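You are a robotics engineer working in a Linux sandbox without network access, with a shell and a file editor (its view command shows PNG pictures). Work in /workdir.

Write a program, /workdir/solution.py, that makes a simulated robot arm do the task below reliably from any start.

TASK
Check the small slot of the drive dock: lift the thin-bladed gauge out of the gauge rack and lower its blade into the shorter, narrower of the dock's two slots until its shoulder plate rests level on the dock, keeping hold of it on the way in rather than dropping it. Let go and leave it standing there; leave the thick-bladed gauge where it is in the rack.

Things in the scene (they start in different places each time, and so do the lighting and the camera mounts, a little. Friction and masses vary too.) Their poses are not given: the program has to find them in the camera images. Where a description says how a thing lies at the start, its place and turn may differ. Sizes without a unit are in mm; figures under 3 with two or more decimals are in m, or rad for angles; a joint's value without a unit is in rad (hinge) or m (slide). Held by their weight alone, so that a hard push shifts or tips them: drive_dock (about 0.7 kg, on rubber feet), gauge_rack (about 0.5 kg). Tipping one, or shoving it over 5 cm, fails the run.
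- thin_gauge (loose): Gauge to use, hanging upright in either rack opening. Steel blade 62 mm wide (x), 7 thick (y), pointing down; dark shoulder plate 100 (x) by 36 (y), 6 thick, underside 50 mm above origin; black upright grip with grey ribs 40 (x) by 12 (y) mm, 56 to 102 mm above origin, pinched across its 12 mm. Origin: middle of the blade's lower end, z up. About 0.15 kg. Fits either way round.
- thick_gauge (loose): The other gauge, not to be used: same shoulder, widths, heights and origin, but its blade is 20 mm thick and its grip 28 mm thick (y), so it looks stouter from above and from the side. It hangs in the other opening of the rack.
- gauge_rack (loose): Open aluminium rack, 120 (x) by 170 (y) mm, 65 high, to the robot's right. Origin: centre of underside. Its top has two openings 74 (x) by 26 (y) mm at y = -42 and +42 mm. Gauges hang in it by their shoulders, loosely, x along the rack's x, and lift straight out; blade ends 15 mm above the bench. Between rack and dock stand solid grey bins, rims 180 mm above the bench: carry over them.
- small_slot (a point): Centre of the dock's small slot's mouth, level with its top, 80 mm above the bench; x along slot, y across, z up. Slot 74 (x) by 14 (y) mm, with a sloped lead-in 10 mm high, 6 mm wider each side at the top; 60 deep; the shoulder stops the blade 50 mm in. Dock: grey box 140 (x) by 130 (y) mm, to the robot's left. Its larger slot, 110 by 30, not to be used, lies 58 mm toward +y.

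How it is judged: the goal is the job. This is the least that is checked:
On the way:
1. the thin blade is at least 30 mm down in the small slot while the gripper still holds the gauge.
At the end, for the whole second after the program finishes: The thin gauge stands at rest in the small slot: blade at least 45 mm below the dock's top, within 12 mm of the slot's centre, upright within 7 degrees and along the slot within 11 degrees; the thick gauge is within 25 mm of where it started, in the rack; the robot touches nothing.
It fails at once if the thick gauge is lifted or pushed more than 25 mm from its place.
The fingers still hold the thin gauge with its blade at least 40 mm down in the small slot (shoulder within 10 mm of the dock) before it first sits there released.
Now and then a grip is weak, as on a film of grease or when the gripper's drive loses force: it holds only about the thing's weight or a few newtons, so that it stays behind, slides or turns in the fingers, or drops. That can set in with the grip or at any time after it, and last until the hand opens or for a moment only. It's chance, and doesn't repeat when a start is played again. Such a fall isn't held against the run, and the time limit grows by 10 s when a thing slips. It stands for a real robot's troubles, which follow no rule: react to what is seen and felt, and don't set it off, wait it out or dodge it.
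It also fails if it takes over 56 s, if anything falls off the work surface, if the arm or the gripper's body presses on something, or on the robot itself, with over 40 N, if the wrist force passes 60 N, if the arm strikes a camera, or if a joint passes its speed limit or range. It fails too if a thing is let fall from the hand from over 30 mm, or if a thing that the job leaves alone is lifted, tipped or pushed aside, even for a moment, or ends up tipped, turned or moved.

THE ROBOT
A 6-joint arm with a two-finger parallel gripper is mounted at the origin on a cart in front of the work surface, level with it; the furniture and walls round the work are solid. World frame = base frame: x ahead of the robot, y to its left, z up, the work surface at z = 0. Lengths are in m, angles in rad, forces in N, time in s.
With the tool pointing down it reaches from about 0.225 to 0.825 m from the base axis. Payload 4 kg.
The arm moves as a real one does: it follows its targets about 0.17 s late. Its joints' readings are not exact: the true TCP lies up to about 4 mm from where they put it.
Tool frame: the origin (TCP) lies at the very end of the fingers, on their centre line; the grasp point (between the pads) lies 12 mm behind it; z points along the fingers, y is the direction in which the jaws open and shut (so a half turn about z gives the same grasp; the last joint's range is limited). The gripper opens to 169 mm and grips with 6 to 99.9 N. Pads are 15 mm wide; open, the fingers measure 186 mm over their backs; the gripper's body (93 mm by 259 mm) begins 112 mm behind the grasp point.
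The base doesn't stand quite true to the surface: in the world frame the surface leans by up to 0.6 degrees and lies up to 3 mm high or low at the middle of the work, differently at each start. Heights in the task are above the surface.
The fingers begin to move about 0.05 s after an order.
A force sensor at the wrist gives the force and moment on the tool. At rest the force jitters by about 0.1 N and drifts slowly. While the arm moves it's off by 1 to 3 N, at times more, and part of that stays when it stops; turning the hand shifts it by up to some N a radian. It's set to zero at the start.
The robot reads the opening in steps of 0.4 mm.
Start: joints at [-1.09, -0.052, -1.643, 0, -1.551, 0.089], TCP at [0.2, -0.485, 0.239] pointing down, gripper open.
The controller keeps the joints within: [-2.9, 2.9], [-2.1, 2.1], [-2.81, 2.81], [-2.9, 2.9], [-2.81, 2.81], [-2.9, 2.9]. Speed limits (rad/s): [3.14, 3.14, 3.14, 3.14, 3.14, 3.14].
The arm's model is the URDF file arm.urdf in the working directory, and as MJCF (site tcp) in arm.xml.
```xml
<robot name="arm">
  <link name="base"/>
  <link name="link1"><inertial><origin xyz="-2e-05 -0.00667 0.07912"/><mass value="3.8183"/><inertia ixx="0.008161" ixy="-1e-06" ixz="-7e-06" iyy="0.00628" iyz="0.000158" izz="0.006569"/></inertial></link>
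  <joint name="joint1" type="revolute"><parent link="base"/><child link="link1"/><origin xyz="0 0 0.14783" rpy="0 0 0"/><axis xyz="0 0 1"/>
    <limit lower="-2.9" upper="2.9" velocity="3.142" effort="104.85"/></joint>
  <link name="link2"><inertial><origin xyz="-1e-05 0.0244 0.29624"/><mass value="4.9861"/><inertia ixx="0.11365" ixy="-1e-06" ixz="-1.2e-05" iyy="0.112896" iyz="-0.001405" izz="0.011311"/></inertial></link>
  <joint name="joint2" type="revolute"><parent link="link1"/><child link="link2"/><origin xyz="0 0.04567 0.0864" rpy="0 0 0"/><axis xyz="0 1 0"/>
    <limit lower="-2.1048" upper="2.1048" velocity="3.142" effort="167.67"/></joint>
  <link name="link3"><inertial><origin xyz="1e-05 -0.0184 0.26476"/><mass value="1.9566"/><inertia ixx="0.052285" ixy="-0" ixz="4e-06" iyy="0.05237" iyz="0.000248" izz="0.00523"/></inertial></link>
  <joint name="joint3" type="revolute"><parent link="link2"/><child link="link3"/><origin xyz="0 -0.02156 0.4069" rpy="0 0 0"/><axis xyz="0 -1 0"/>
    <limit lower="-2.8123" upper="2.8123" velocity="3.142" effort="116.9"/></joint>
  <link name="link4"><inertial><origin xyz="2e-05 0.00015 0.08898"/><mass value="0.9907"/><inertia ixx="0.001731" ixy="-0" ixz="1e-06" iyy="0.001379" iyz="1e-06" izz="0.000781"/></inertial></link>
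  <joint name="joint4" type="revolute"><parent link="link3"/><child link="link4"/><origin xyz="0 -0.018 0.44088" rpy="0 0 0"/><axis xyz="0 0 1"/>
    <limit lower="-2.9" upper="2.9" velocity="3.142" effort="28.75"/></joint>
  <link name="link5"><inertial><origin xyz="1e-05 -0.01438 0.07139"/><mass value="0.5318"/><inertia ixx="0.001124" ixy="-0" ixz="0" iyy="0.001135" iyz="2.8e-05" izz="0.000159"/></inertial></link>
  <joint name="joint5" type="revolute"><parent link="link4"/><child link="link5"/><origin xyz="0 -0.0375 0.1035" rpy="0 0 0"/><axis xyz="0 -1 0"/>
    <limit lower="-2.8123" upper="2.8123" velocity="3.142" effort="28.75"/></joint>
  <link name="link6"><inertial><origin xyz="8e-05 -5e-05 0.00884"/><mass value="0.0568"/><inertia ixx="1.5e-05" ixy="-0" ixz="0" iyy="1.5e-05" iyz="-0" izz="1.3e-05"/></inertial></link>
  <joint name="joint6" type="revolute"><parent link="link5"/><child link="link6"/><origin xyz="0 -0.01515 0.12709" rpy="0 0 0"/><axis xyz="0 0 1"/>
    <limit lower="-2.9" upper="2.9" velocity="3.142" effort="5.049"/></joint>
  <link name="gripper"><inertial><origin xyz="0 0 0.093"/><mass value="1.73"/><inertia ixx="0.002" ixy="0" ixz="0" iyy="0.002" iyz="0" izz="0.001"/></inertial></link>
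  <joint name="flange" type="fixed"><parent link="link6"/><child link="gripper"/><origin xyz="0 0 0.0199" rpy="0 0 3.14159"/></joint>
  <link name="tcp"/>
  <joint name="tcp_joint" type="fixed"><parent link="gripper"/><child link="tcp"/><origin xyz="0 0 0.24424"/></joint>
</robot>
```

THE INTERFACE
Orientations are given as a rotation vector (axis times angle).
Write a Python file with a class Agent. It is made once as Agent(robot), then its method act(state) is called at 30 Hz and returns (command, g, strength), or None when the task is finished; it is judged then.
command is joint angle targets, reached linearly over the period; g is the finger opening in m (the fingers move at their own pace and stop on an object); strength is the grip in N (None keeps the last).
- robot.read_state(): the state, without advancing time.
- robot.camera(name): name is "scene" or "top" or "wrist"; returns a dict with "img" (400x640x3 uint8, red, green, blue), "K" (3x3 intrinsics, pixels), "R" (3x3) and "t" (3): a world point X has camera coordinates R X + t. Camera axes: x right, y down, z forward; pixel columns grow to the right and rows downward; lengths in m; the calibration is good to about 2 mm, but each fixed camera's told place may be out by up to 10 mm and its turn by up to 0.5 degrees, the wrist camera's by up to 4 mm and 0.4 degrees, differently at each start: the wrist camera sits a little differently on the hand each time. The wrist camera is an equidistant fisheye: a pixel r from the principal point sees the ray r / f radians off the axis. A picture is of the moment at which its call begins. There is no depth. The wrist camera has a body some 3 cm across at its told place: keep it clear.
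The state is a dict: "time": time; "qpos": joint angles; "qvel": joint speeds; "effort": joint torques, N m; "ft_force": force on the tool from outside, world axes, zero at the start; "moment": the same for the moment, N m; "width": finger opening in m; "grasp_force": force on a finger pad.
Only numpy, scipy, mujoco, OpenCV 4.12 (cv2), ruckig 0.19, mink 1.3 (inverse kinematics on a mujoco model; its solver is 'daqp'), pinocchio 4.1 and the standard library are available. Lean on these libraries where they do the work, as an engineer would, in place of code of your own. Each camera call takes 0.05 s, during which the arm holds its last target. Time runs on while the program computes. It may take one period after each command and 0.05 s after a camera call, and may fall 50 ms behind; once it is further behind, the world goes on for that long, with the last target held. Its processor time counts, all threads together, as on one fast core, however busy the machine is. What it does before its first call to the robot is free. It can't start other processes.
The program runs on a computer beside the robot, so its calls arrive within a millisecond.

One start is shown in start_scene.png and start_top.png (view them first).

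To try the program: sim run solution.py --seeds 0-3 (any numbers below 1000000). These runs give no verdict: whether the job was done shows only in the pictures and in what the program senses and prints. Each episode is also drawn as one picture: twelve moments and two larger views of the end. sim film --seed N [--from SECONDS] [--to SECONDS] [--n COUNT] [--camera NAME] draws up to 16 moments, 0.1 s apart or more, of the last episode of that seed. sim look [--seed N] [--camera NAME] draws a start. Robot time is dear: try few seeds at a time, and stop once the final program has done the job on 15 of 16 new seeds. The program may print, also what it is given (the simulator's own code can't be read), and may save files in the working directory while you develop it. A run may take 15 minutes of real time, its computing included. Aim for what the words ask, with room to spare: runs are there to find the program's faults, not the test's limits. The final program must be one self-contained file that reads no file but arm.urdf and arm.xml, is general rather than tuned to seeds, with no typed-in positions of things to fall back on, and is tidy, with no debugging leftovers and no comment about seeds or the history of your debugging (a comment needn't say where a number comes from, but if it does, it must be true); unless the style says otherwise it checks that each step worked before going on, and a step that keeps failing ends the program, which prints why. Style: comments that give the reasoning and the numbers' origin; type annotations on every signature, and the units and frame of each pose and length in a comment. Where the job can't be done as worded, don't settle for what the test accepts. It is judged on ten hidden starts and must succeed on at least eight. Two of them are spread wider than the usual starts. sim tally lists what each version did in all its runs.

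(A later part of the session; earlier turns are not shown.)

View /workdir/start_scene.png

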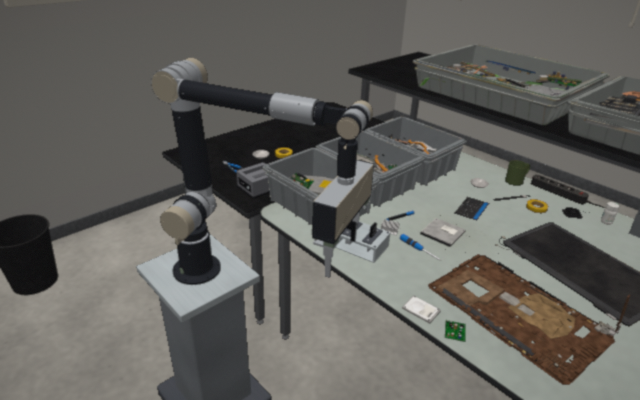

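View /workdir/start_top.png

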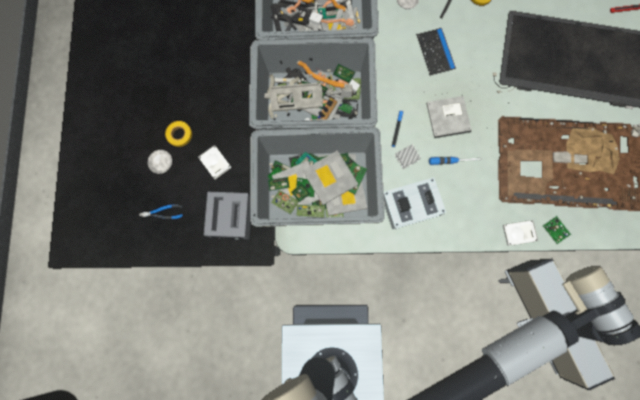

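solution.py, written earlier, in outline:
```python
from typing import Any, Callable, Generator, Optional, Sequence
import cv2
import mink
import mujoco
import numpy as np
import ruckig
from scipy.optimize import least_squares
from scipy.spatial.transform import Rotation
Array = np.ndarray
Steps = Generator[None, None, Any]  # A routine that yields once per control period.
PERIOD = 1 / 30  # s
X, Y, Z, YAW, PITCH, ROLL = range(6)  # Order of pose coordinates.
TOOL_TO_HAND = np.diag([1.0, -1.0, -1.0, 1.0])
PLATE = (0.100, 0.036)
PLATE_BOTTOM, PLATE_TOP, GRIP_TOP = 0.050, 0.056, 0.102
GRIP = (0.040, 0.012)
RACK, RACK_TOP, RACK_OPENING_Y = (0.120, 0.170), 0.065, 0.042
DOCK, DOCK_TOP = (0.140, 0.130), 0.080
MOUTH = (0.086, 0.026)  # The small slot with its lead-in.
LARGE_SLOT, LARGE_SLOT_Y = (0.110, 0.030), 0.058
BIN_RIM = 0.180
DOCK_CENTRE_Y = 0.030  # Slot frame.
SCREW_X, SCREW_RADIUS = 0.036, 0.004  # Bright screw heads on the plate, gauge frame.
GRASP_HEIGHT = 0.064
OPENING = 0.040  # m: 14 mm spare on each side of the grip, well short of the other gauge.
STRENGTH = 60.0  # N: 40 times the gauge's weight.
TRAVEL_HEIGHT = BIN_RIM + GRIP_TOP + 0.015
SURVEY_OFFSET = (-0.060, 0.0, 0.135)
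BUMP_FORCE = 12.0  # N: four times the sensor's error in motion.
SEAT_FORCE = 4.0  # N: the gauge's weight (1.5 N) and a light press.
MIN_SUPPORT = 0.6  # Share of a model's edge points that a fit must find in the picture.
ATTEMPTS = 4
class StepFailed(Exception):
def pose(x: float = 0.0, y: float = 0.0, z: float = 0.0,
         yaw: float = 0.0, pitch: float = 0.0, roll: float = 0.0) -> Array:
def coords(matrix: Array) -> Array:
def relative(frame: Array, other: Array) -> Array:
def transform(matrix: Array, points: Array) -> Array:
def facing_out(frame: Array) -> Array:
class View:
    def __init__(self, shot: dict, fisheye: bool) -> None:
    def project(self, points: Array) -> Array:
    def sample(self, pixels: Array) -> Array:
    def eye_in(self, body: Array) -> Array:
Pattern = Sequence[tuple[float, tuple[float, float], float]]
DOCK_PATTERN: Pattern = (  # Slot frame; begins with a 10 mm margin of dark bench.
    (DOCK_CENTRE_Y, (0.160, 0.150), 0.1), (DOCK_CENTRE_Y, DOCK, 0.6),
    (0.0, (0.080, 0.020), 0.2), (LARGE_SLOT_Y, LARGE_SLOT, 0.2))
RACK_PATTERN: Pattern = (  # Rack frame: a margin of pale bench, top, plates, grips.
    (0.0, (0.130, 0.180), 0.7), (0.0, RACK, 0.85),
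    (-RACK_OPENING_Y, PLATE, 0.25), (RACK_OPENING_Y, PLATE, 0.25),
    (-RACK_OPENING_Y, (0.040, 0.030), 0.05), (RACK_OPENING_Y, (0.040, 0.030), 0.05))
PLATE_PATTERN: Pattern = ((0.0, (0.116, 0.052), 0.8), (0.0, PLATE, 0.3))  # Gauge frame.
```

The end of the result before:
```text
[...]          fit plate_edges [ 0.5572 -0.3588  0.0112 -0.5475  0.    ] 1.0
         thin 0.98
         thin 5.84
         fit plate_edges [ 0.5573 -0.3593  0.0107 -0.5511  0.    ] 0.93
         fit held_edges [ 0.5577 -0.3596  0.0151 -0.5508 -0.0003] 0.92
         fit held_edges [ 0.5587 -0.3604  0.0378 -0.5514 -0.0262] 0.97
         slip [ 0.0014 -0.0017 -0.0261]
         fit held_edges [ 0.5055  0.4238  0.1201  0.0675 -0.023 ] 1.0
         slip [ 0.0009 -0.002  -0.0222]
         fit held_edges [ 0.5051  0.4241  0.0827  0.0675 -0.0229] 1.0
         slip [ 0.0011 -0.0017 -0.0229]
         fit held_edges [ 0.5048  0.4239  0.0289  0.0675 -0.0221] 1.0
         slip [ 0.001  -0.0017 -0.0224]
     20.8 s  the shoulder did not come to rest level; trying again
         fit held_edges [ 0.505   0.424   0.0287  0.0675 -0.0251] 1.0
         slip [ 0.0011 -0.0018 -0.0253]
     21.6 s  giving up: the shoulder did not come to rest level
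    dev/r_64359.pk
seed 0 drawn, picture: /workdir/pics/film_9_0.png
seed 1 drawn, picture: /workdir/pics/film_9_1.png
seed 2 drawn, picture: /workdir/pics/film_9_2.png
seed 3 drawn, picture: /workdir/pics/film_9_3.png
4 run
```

```bash
cd /workdir; sim film --seed 0 --from 11.5 --to 17 --n 16 --camera wrist; cat > dev/t3.py <<'E'
import sys;sys.path.insert(0,'.')
from solution import *
import pickle,glob
np.set_printoptions(precision=2,suppress=True,linewidth=170)
O=[]
for f in sorted(glob.glob('dev/r_*')):
    L,S=pickle.load(open(f,'rb'));c=L[4];v=View(c,True)
    g=c['hand']@pose(z=-.064)
    g,s=fit_edges(v,lambda e:held_edges(e)[:-16],g,(X,Y),(9,4,2))
    g2,s=fit_edges(v,lambda e:held_edges(e)[:-16],g,(X,Y,Z),(2,2))
    print(f,coords(relative(c['hand'],g))[:3]*1e3,coords(relative(c['hand'],g2))[:3]*1e3)
    E=held_edges(v.eye_in(g))
    pl=E[:-28]
    for n,e in(('front',pl[pl[:,3]>.5]),('+y',pl[pl[:,4]>.5]),('-y',pl[pl[:,4]<-.5]),('screw',E[-28:-16]),('foot',E[-16:-8]),('top',E[-8:])):
        P,uv,nn=find_edges(v,g,e,3);print(' ',n,((uv-v.project(transform(g,P)))*nn).sum(1))
    I=cv2.resize((255*(c['img'][155:295,255:335]/255)**.6).astype('u1'),None,fx=7,fy=7,interpolation=cv2.INTER_CUBIC)
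    for p in v.project(transform(g,E[:,:3])):cv2.circle(I,tuple(((p-(255,155)+.5)*7).astype(int).tolist()),1,(255,0,0),-1)
    O.append(I)
cv2.imwrite('pics/m.png',np.hstack(O)[...,::-1])
E
python3 dev/t3.py
```

View /workdir/pics/film_9_0.png

View /workdir/pics/m.png

```text
picture: /workdir/pics/part_0_0.png
dev/r_20279.pk [ -0.6   -0.88 -64.  ] [ -0.64  -0.86 -64.32]
  front [0.1  0.12 0.11 0.09 0.11 0.09 0.11 0.09 0.04 0.03 0.03]
  +y [ 0.01 -0.02 -0.13 -0.23 -0.35 -0.07 -0.11  0.07 -0.15 -0.   -0.16 -0.21]
  -y [-0.04 -0.03 -0.03 -0.04 -0.02 -0.01 -0.02 -0.03 -0.02 -0.01 -0.01 -0.01]
  screw [ 0.43  0.45  0.14 -0.29 -0.24 -0.35 -0.04 -0.03  0.61  1.    0.71  0.93]
  foot [-0.71 -0.41 -0.39 -0.43 -0.43 -0.41 -0.42 -0.5 ]
  top [3.01]
dev/r_64359.pk [ -0.13   0.28 -64.  ] [  0.17   0.11 -61.94]
  front [ 0.17  0.16  0.18  0.17  0.16  0.16  0.15  0.1   0.05  0.02 -0.05]
  +y [-0.07 -0.16  0.13  0.17  0.35  0.29  0.2   0.09 -0.05  0.29  0.2   0.52]
  -y [0.13 0.16 0.15 0.15 0.18 0.18 0.2  0.2  0.19 0.23 0.22 0.23]
  screw [ 0.89  0.47  0.27 -0.11 -0.52 -0.39 -0.31 -0.05  0.18  0.68  0.93  0.61]
  foot [-0.95 -0.93 -0.91 -0.93 -0.93 -0.95 -0.93 -0.95]
  top [3.12 2.57 2.5  1.61 1.48 2.22]
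dev/r_97393.pk [ -0.27   2.58 -64.  ] [ -0.43   2.71 -64.98]
  front [ 0.41  0.45  0.43  0.42  0.42  0.09 -0.25 -0.25 -0.27 -0.27 -0.27]
  +y [-0.49  0.07  0.18  0.01 -0.15 -0.18 -0.3  -0.45 -0.1  -0.05  0.07 -0.08]
  -y [ 0.09  0.1   0.1   0.2   0.23  0.25  0.18 -0.45 -0.42 -0.41 -0.37 -0.37]
  screw [ 0.53  0.12 -0.17  0.18 -0.14  0.02  0.07  0.45  0.41  0.3   0.25  0.32]
  foot [-0.48 -0.37 -0.38 -0.32 -0.35 -0.39 -0.36 -0.31]
  top [-1.8  -1.54 -0.8  -1.38 -1.92 -0.43 -1.42 -1.92]
```

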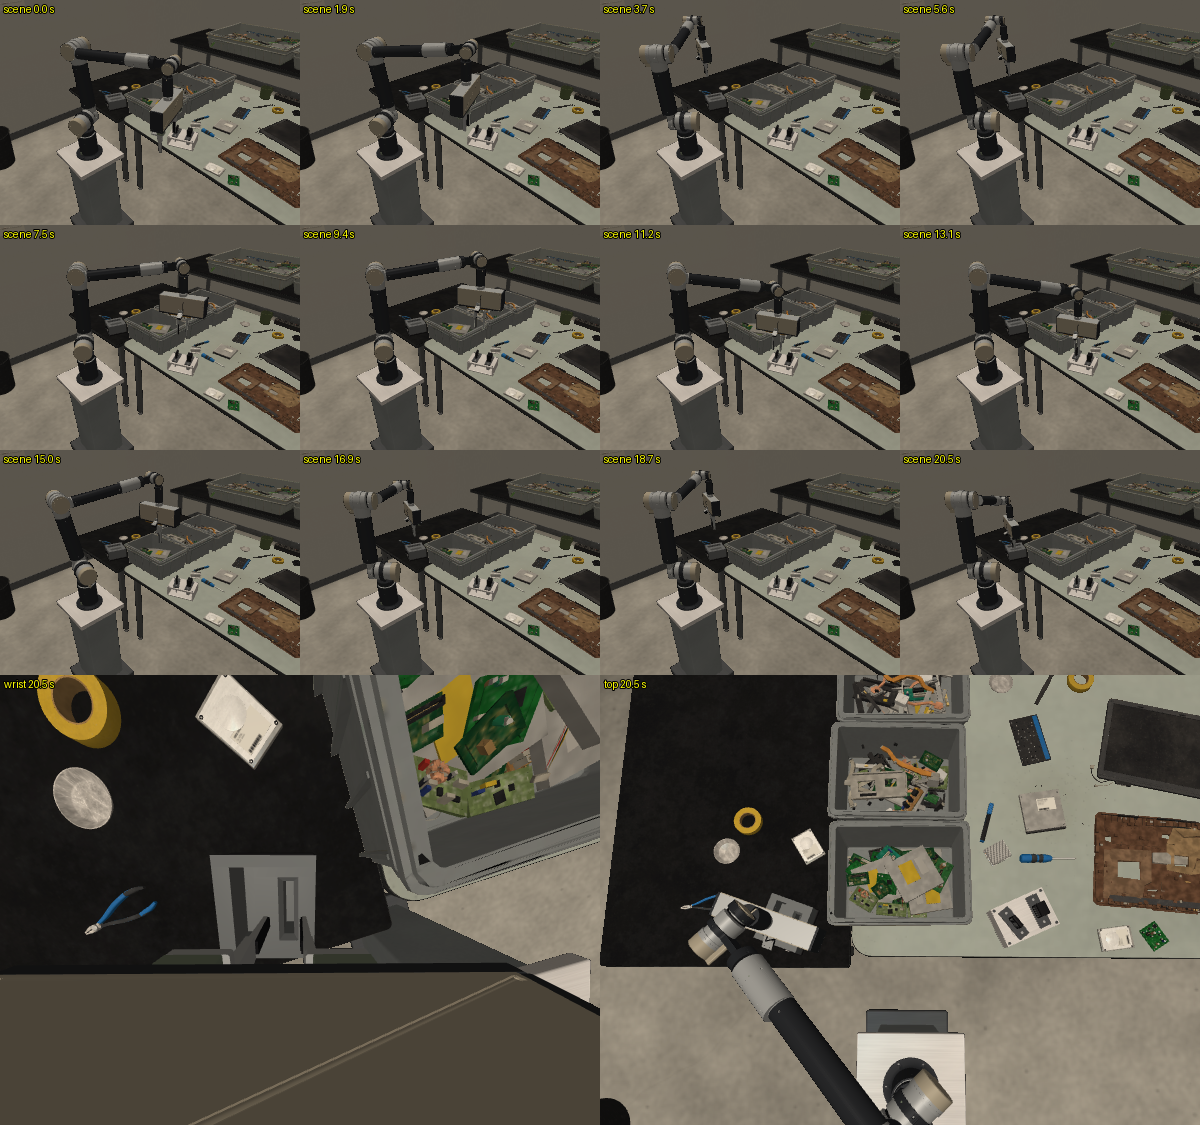

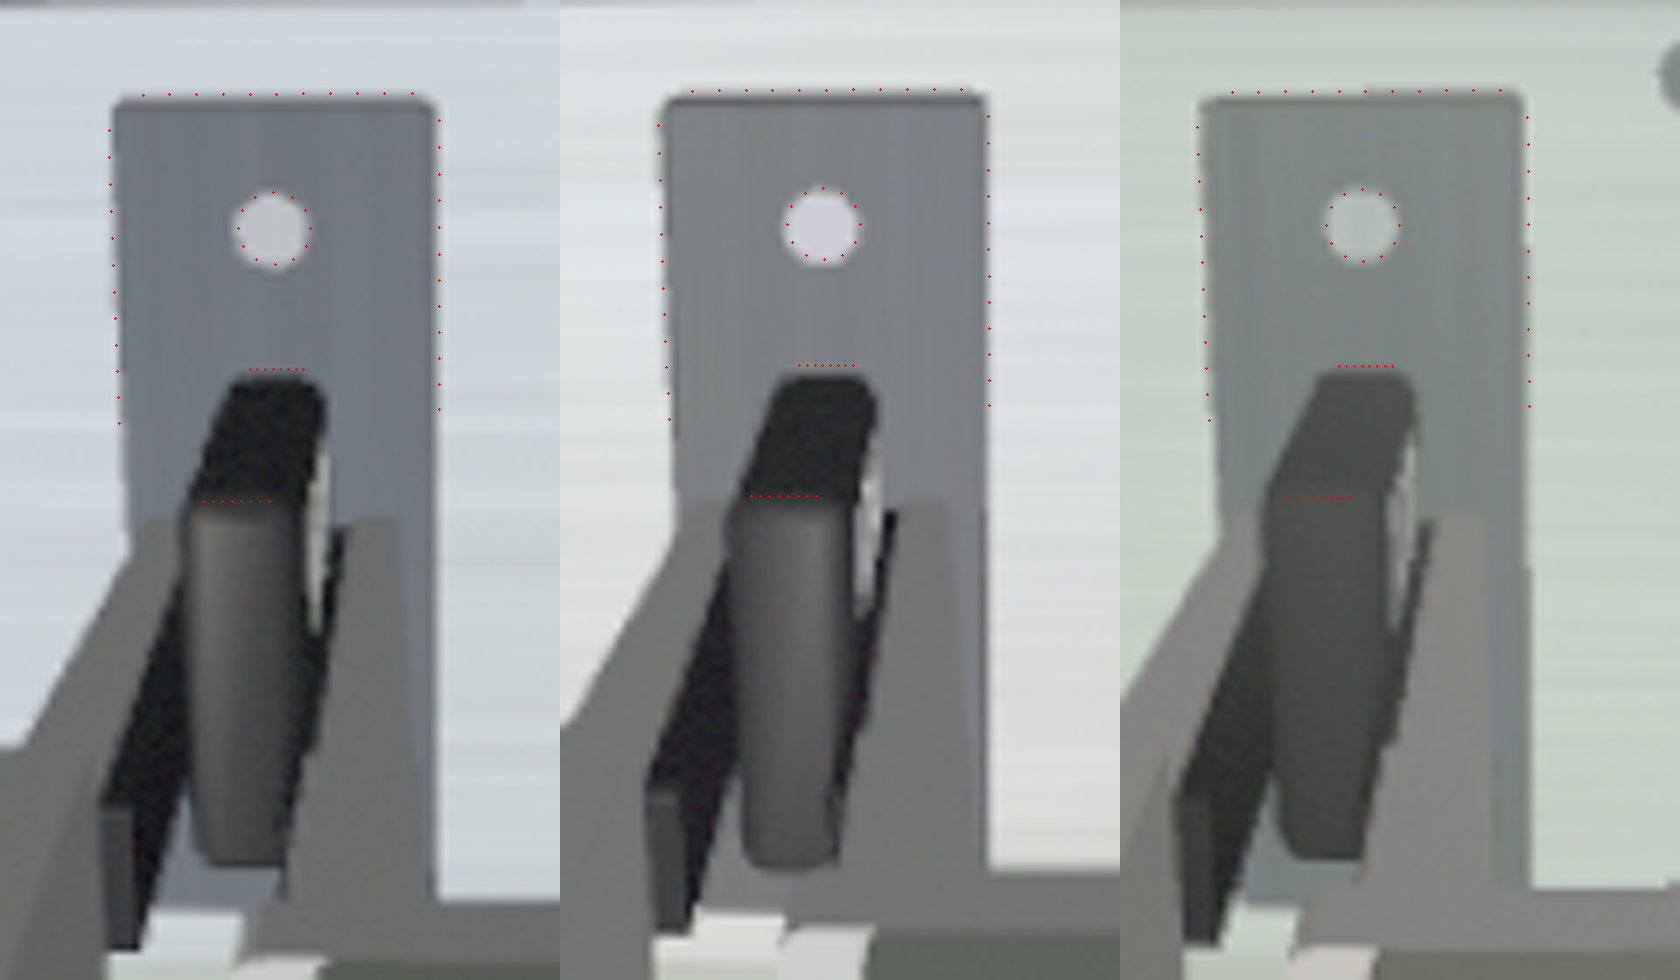

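View /workdir/pics/part_0_0.png

```bash
cd /workdir; python3 -c "
import pickle,numpy as np
np.set_printoptions(precision=4,suppress=True,linewidth=170,threshold=99999)
L,S=pickle.load(open('dev/r_97393.pk','rb'));print(S[::8][:,[0,1,2,3,4,7,8,9,10,11]])"
```

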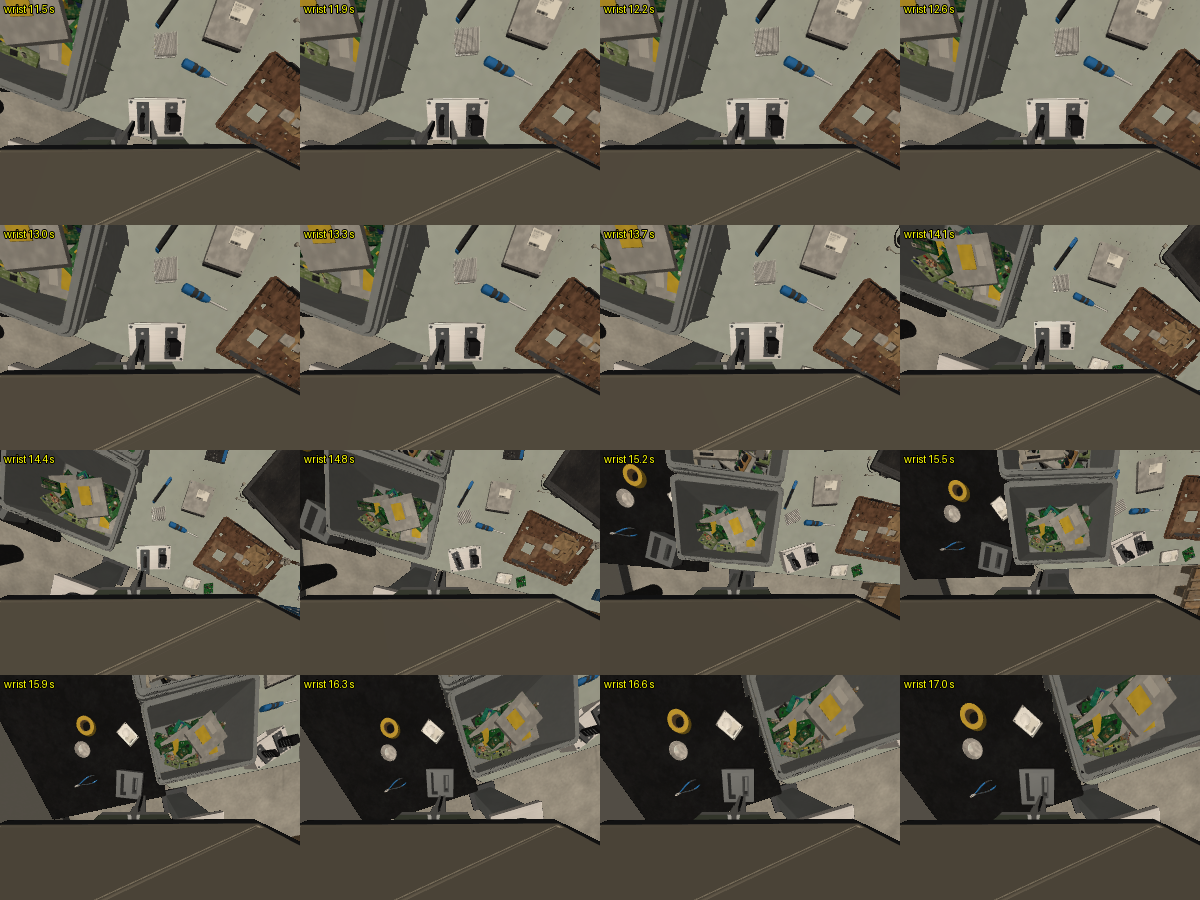

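```text
[[ 0.      0.2012 -0.4835  0.2372 -1.179   0.      0.      0.      0.169   0.    ]
 [ 1.375   0.2009 -0.4829  0.2384 -1.179   0.1498  0.3692 -1.2108  0.1253  0.    ]
 [ 1.6417  0.2012 -0.4832  0.2731 -1.1785 -0.7582  1.0047  0.1446  0.0579  0.    ]
 [ 1.9083  0.2161 -0.4683  0.2966 -1.1273  0.1543 -1.074   1.6922  0.0402  0.    ]
 [ 2.175   0.2495 -0.3904  0.2993 -0.9633  1.9596  0.467  -0.2985  0.0402  0.    ]
 [ 2.4417  0.2842 -0.2637  0.3003 -0.7817  0.0897 -0.0633  0.2102  0.0402  0.    ]
 [ 2.7083  0.3166 -0.1302  0.3    -0.5991  1.0898 -0.4305  0.5595  0.0402  0.    ]
 [ 2.975   0.3466  0.003   0.2981 -0.4105 -0.9299  1.3433 -0.6311  0.0402  0.    ]
 [ 3.2417  0.3786  0.1354  0.2987 -0.2293  0.9307  2.6722 -1.5536  0.0402  0.    ]
 [ 3.5083  0.4105  0.2683  0.2995 -0.0486 -0.6023  2.7681  0.5812  0.0402  0.    ]
 [ 3.775   0.4435  0.3785  0.299   0.1344  1.3845  5.0931 -0.0865  0.0402  0.    ]
 [ 4.0417  0.4676  0.4222  0.2929  0.2506  1.02    4.3785  1.2152  0.0402  0.    ]
 [ 4.3083  0.4729  0.4267  0.2529  0.2623  1.6813  2.9029 -0.5889  0.0402  0.    ]
 [ 4.575   0.4727  0.4254  0.2193  0.2617  1.2288  3.0114 -0.42    0.0402  0.    ]
 [ 4.8917  0.474   0.4248  0.2156  0.2589  0.7598  3.1167  0.2618  0.0402  0.    ]
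 [ 5.1583  0.4733  0.4239  0.2178  0.2584  0.6075  2.6093 -1.5774  0.0402  0.    ]
 [ 5.425   0.4741  0.4247  0.261   0.2584  0.5695  2.7359 -0.5034  0.0402  0.    ]
 [ 5.6917  0.474   0.4181  0.2926  0.236   0.8657  4.5562  0.2796  0.0402  0.    ]
 [ 5.9583  0.4706  0.3563  0.2974  0.1593 -0.1784  4.3562 -0.7969  0.0402  0.    ]
 [ 6.225   0.4692  0.2373  0.2986  0.0752  0.4927  4.2188  0.5621  0.0402  0.    ]
 [ 6.4917  0.4661  0.1043  0.2987 -0.0091  1.1579  1.9079 -0.7554  0.0402  0.    ]
 [ 6.7583  0.4632 -0.0285  0.2984 -0.0932  1.6259  1.977   0.7786  0.0402  0.    ]
 [ 7.025   0.4573 -0.1605  0.2973 -0.1773  0.6061  2.1233  0.271   0.0402  0.    ]
 [ 7.2917  0.4541 -0.2896  0.2976 -0.2667  1.9199 -0.6327 -0.2868  0.0402  0.    ]
 [ 7.5583  0.4501 -0.3697  0.2967 -0.35    0.4636 -0.5975  0.1365  0.0402  0.    ]
 [ 7.825   0.4509 -0.388   0.2772 -0.3826  0.2901  2.3157  2.4277  0.0402  0.    ]
 [ 8.0917  0.4493 -0.3873  0.2226 -0.3842  0.7353  1.7528 -1.0953  0.0402  0.    ]
 [ 8.3583  0.4493 -0.3875  0.202  -0.384   0.8302  1.2947 -0.2455  0.0402  0.    ]
 [ 8.7333  0.4494 -0.3876  0.2004 -0.3834  0.9027  1.6275  0.0227  0.0402  0.    ]
 [ 9.      0.4483 -0.3867  0.209  -0.3833  0.8068  1.4046 -1.9567  0.0402  0.    ]
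 [ 9.2667  0.4496 -0.3877  0.2615 -0.3833  0.9303  1.9476  0.0755  0.0402  0.    ]
 [ 9.5333  0.4575 -0.3944  0.2953 -0.3795 -0.6568  2.6979  0.5908  0.0402  0.    ]
 [ 9.8     0.483  -0.4341  0.2973 -0.378   1.2401  1.0914  1.531   0.0402  0.    ]
 [10.0667  0.4965 -0.454   0.2821 -0.3804  2.0307  1.1044  2.389   0.0402  0.    ]
 [10.3333  0.4973 -0.4547  0.2149 -0.3797  1.8655  0.9401 -0.2244  0.0402  0.    ]
 [10.6     0.4965 -0.4541  0.1567 -0.3794  1.8756  1.6962 -1.7085  0.0402  0.    ]
 [10.8667  0.4968 -0.4544  0.1461 -0.3794  0.9275  1.7555  0.0313  0.0402  0.    ]
 [11.1833  0.4967 -0.4545  0.1443 -0.3796  1.0363  1.7385  0.7463  0.0402  0.    ]
 [11.45    0.4964 -0.4547  0.1289 -0.3798  1.109   1.2902 -0.0154  0.0402  0.    ]
 [11.7167  0.4964 -0.455   0.1078 -0.38    1.0467  0.999   0.2169  0.0402  0.    ]
 [11.9833  0.4964 -0.4552  0.087  -0.3802  1.224   0.9627 -0.4489  0.0402  0.    ]
 [12.25    0.4965 -0.4554  0.0801 -0.3804  1.0548  1.7898  0.048   0.0402  0.    ]
 [12.5167  0.4965 -0.4557  0.0799 -0.3805  1.0388  1.9142  0.5207  0.0118 59.9633]
 [12.8333  0.4964 -0.4557  0.0799 -0.3805  1.0366  1.8946  0.8671  0.0118 59.9636]
 [13.1     0.495  -0.4545  0.0818 -0.3806  0.6871  2.0074 -3.0158  0.0118 59.9638]
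 [13.3667  0.4961 -0.4554  0.1018 -0.3806  1.3103  1.761  -0.4597  0.0118 59.9638]
 [13.6833  0.4962 -0.4555  0.1045 -0.3806  1.1813  1.7239 -1.5313  0.0118 59.9635]
 [13.95    0.496  -0.4553  0.1095 -0.3806  0.5695  1.8893 -3.0399  0.0118 59.9637]
 [14.2167  0.4966 -0.4558  0.1516 -0.3807  0.7834  1.1278 -1.7911  0.0118 59.9635]
 [14.4833  0.4971 -0.4562  0.2253 -0.3807  0.2566  2.4274 -2.0131  0.0118 59.9641]
 [14.75    0.4972 -0.4553  0.2893 -0.3771  0.6607  0.7843  0.8338  0.0118 59.9644]
 [15.0167  0.5018 -0.419   0.2972 -0.313   0.3511 -0.7278 -1.1672  0.0118 59.9642]
 [15.2833  0.5079 -0.3172  0.2985 -0.2268  0.7719  2.3239 -1.7042  0.0118 59.964 ]
 [15.55    0.5121 -0.1851  0.299  -0.139   0.1932  2.3025 -1.135   0.0118 59.9642]
 [15.8167  0.5172 -0.0512  0.2989 -0.0494  0.4148  2.0599 -2.7729  0.0118 59.9634]
 [16.0833  0.5195  0.0811  0.2979  0.036   0.2814  1.2027 -2.7401  0.0118 59.9637]
 [16.35    0.5242  0.2137  0.2984  0.1221 -0.2208  2.2541 -1.4181  0.0118 59.9635]
 [16.6167  0.5297  0.3408  0.2986  0.2089  2.0203  4.447  -1.4821  0.0118 59.9636]
 [16.8833  0.5322  0.4161  0.2972  0.2922  0.8507  4.7123 -0.6111  0.0118 59.9637]
 [17.15    0.5352  0.4313  0.271   0.3229  1.4711  3.9047 -0.0643  0.0118 59.9642]
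 [17.4167  0.535   0.4311  0.2108  0.3273  0.4921  2.8105 -3.2122  0.0118 59.9636]
 [17.6833  0.5362  0.4314  0.1883  0.327   0.3168  3.1661 -1.8863  0.0118 59.964 ]
 [18.      0.5369  0.4311  0.1863  0.3258  0.5109  3.3542 -1.1192  0.0118 59.9641]
 [18.2667  0.5371  0.4312  0.1758  0.3252  0.9048  3.2254 -0.4692  0.0118 59.9643]
 [18.5333  0.5365  0.4307  0.1514  0.3249  0.3713  3.0432 -1.7248  0.0118 59.9638]
 [18.8     0.5369  0.4311  0.149   0.3248  0.8143  2.9064 -1.5549  0.0118 59.9644]
 [19.1167  0.5369  0.4312  0.1471  0.3248  0.4611  2.8443 -1.2453  0.0118 59.9639]
 [19.3833  0.5368  0.431   0.1371  0.3248  0.9663  2.9822 -1.4442  0.0118 59.9642]
 [19.65    0.5368  0.431   0.1264  0.3248  0.2197  3.0602 -1.1827  0.0118 59.9639]
 [19.9167  0.5368  0.431   0.1158  0.3248  0.6399  2.9686 -1.1036  0.0118 59.9643]
 [20.1833  0.5368  0.431   0.1051  0.3248  0.5424  3.0493 -1.1076  0.0118 59.9642]
 [20.45    0.5367  0.4309  0.0959  0.3248  0.9849  3.1364 -2.2039  0.0118 59.9637]
 [20.7167  0.5369  0.4311  0.0938  0.3248  0.6299  2.7045 -1.0467  0.0118 59.9639]
 [20.9833  0.5371  0.4313  0.0928  0.3248 -0.2357  2.0363  4.9135  0.0118 59.9728]
 [21.3     0.5371  0.4313  0.0928  0.3248 -0.2177  2.0273  4.8338  0.0118 59.9727]
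 [21.5667  0.537   0.4312  0.0924  0.3245  0.4397  2.76    0.1817  0.0394  0.    ]
 [21.8333  0.537   0.4312  0.0924  0.3246  0.5778  3.015   0.3899  0.0402  0.    ]
 [22.1     0.5352  0.4295  0.1001  0.3245  0.6047  3.4554 -1.6001  0.0402  0.    ]
 [22.3667  0.5373  0.4315  0.1455  0.3246  0.1749  3.1348  1.2887  0.0402  0.    ]
 [22.6333  0.5369  0.4311  0.1596  0.3246  0.3863  3.1012  0.1954  0.0402  0.    ]]
```

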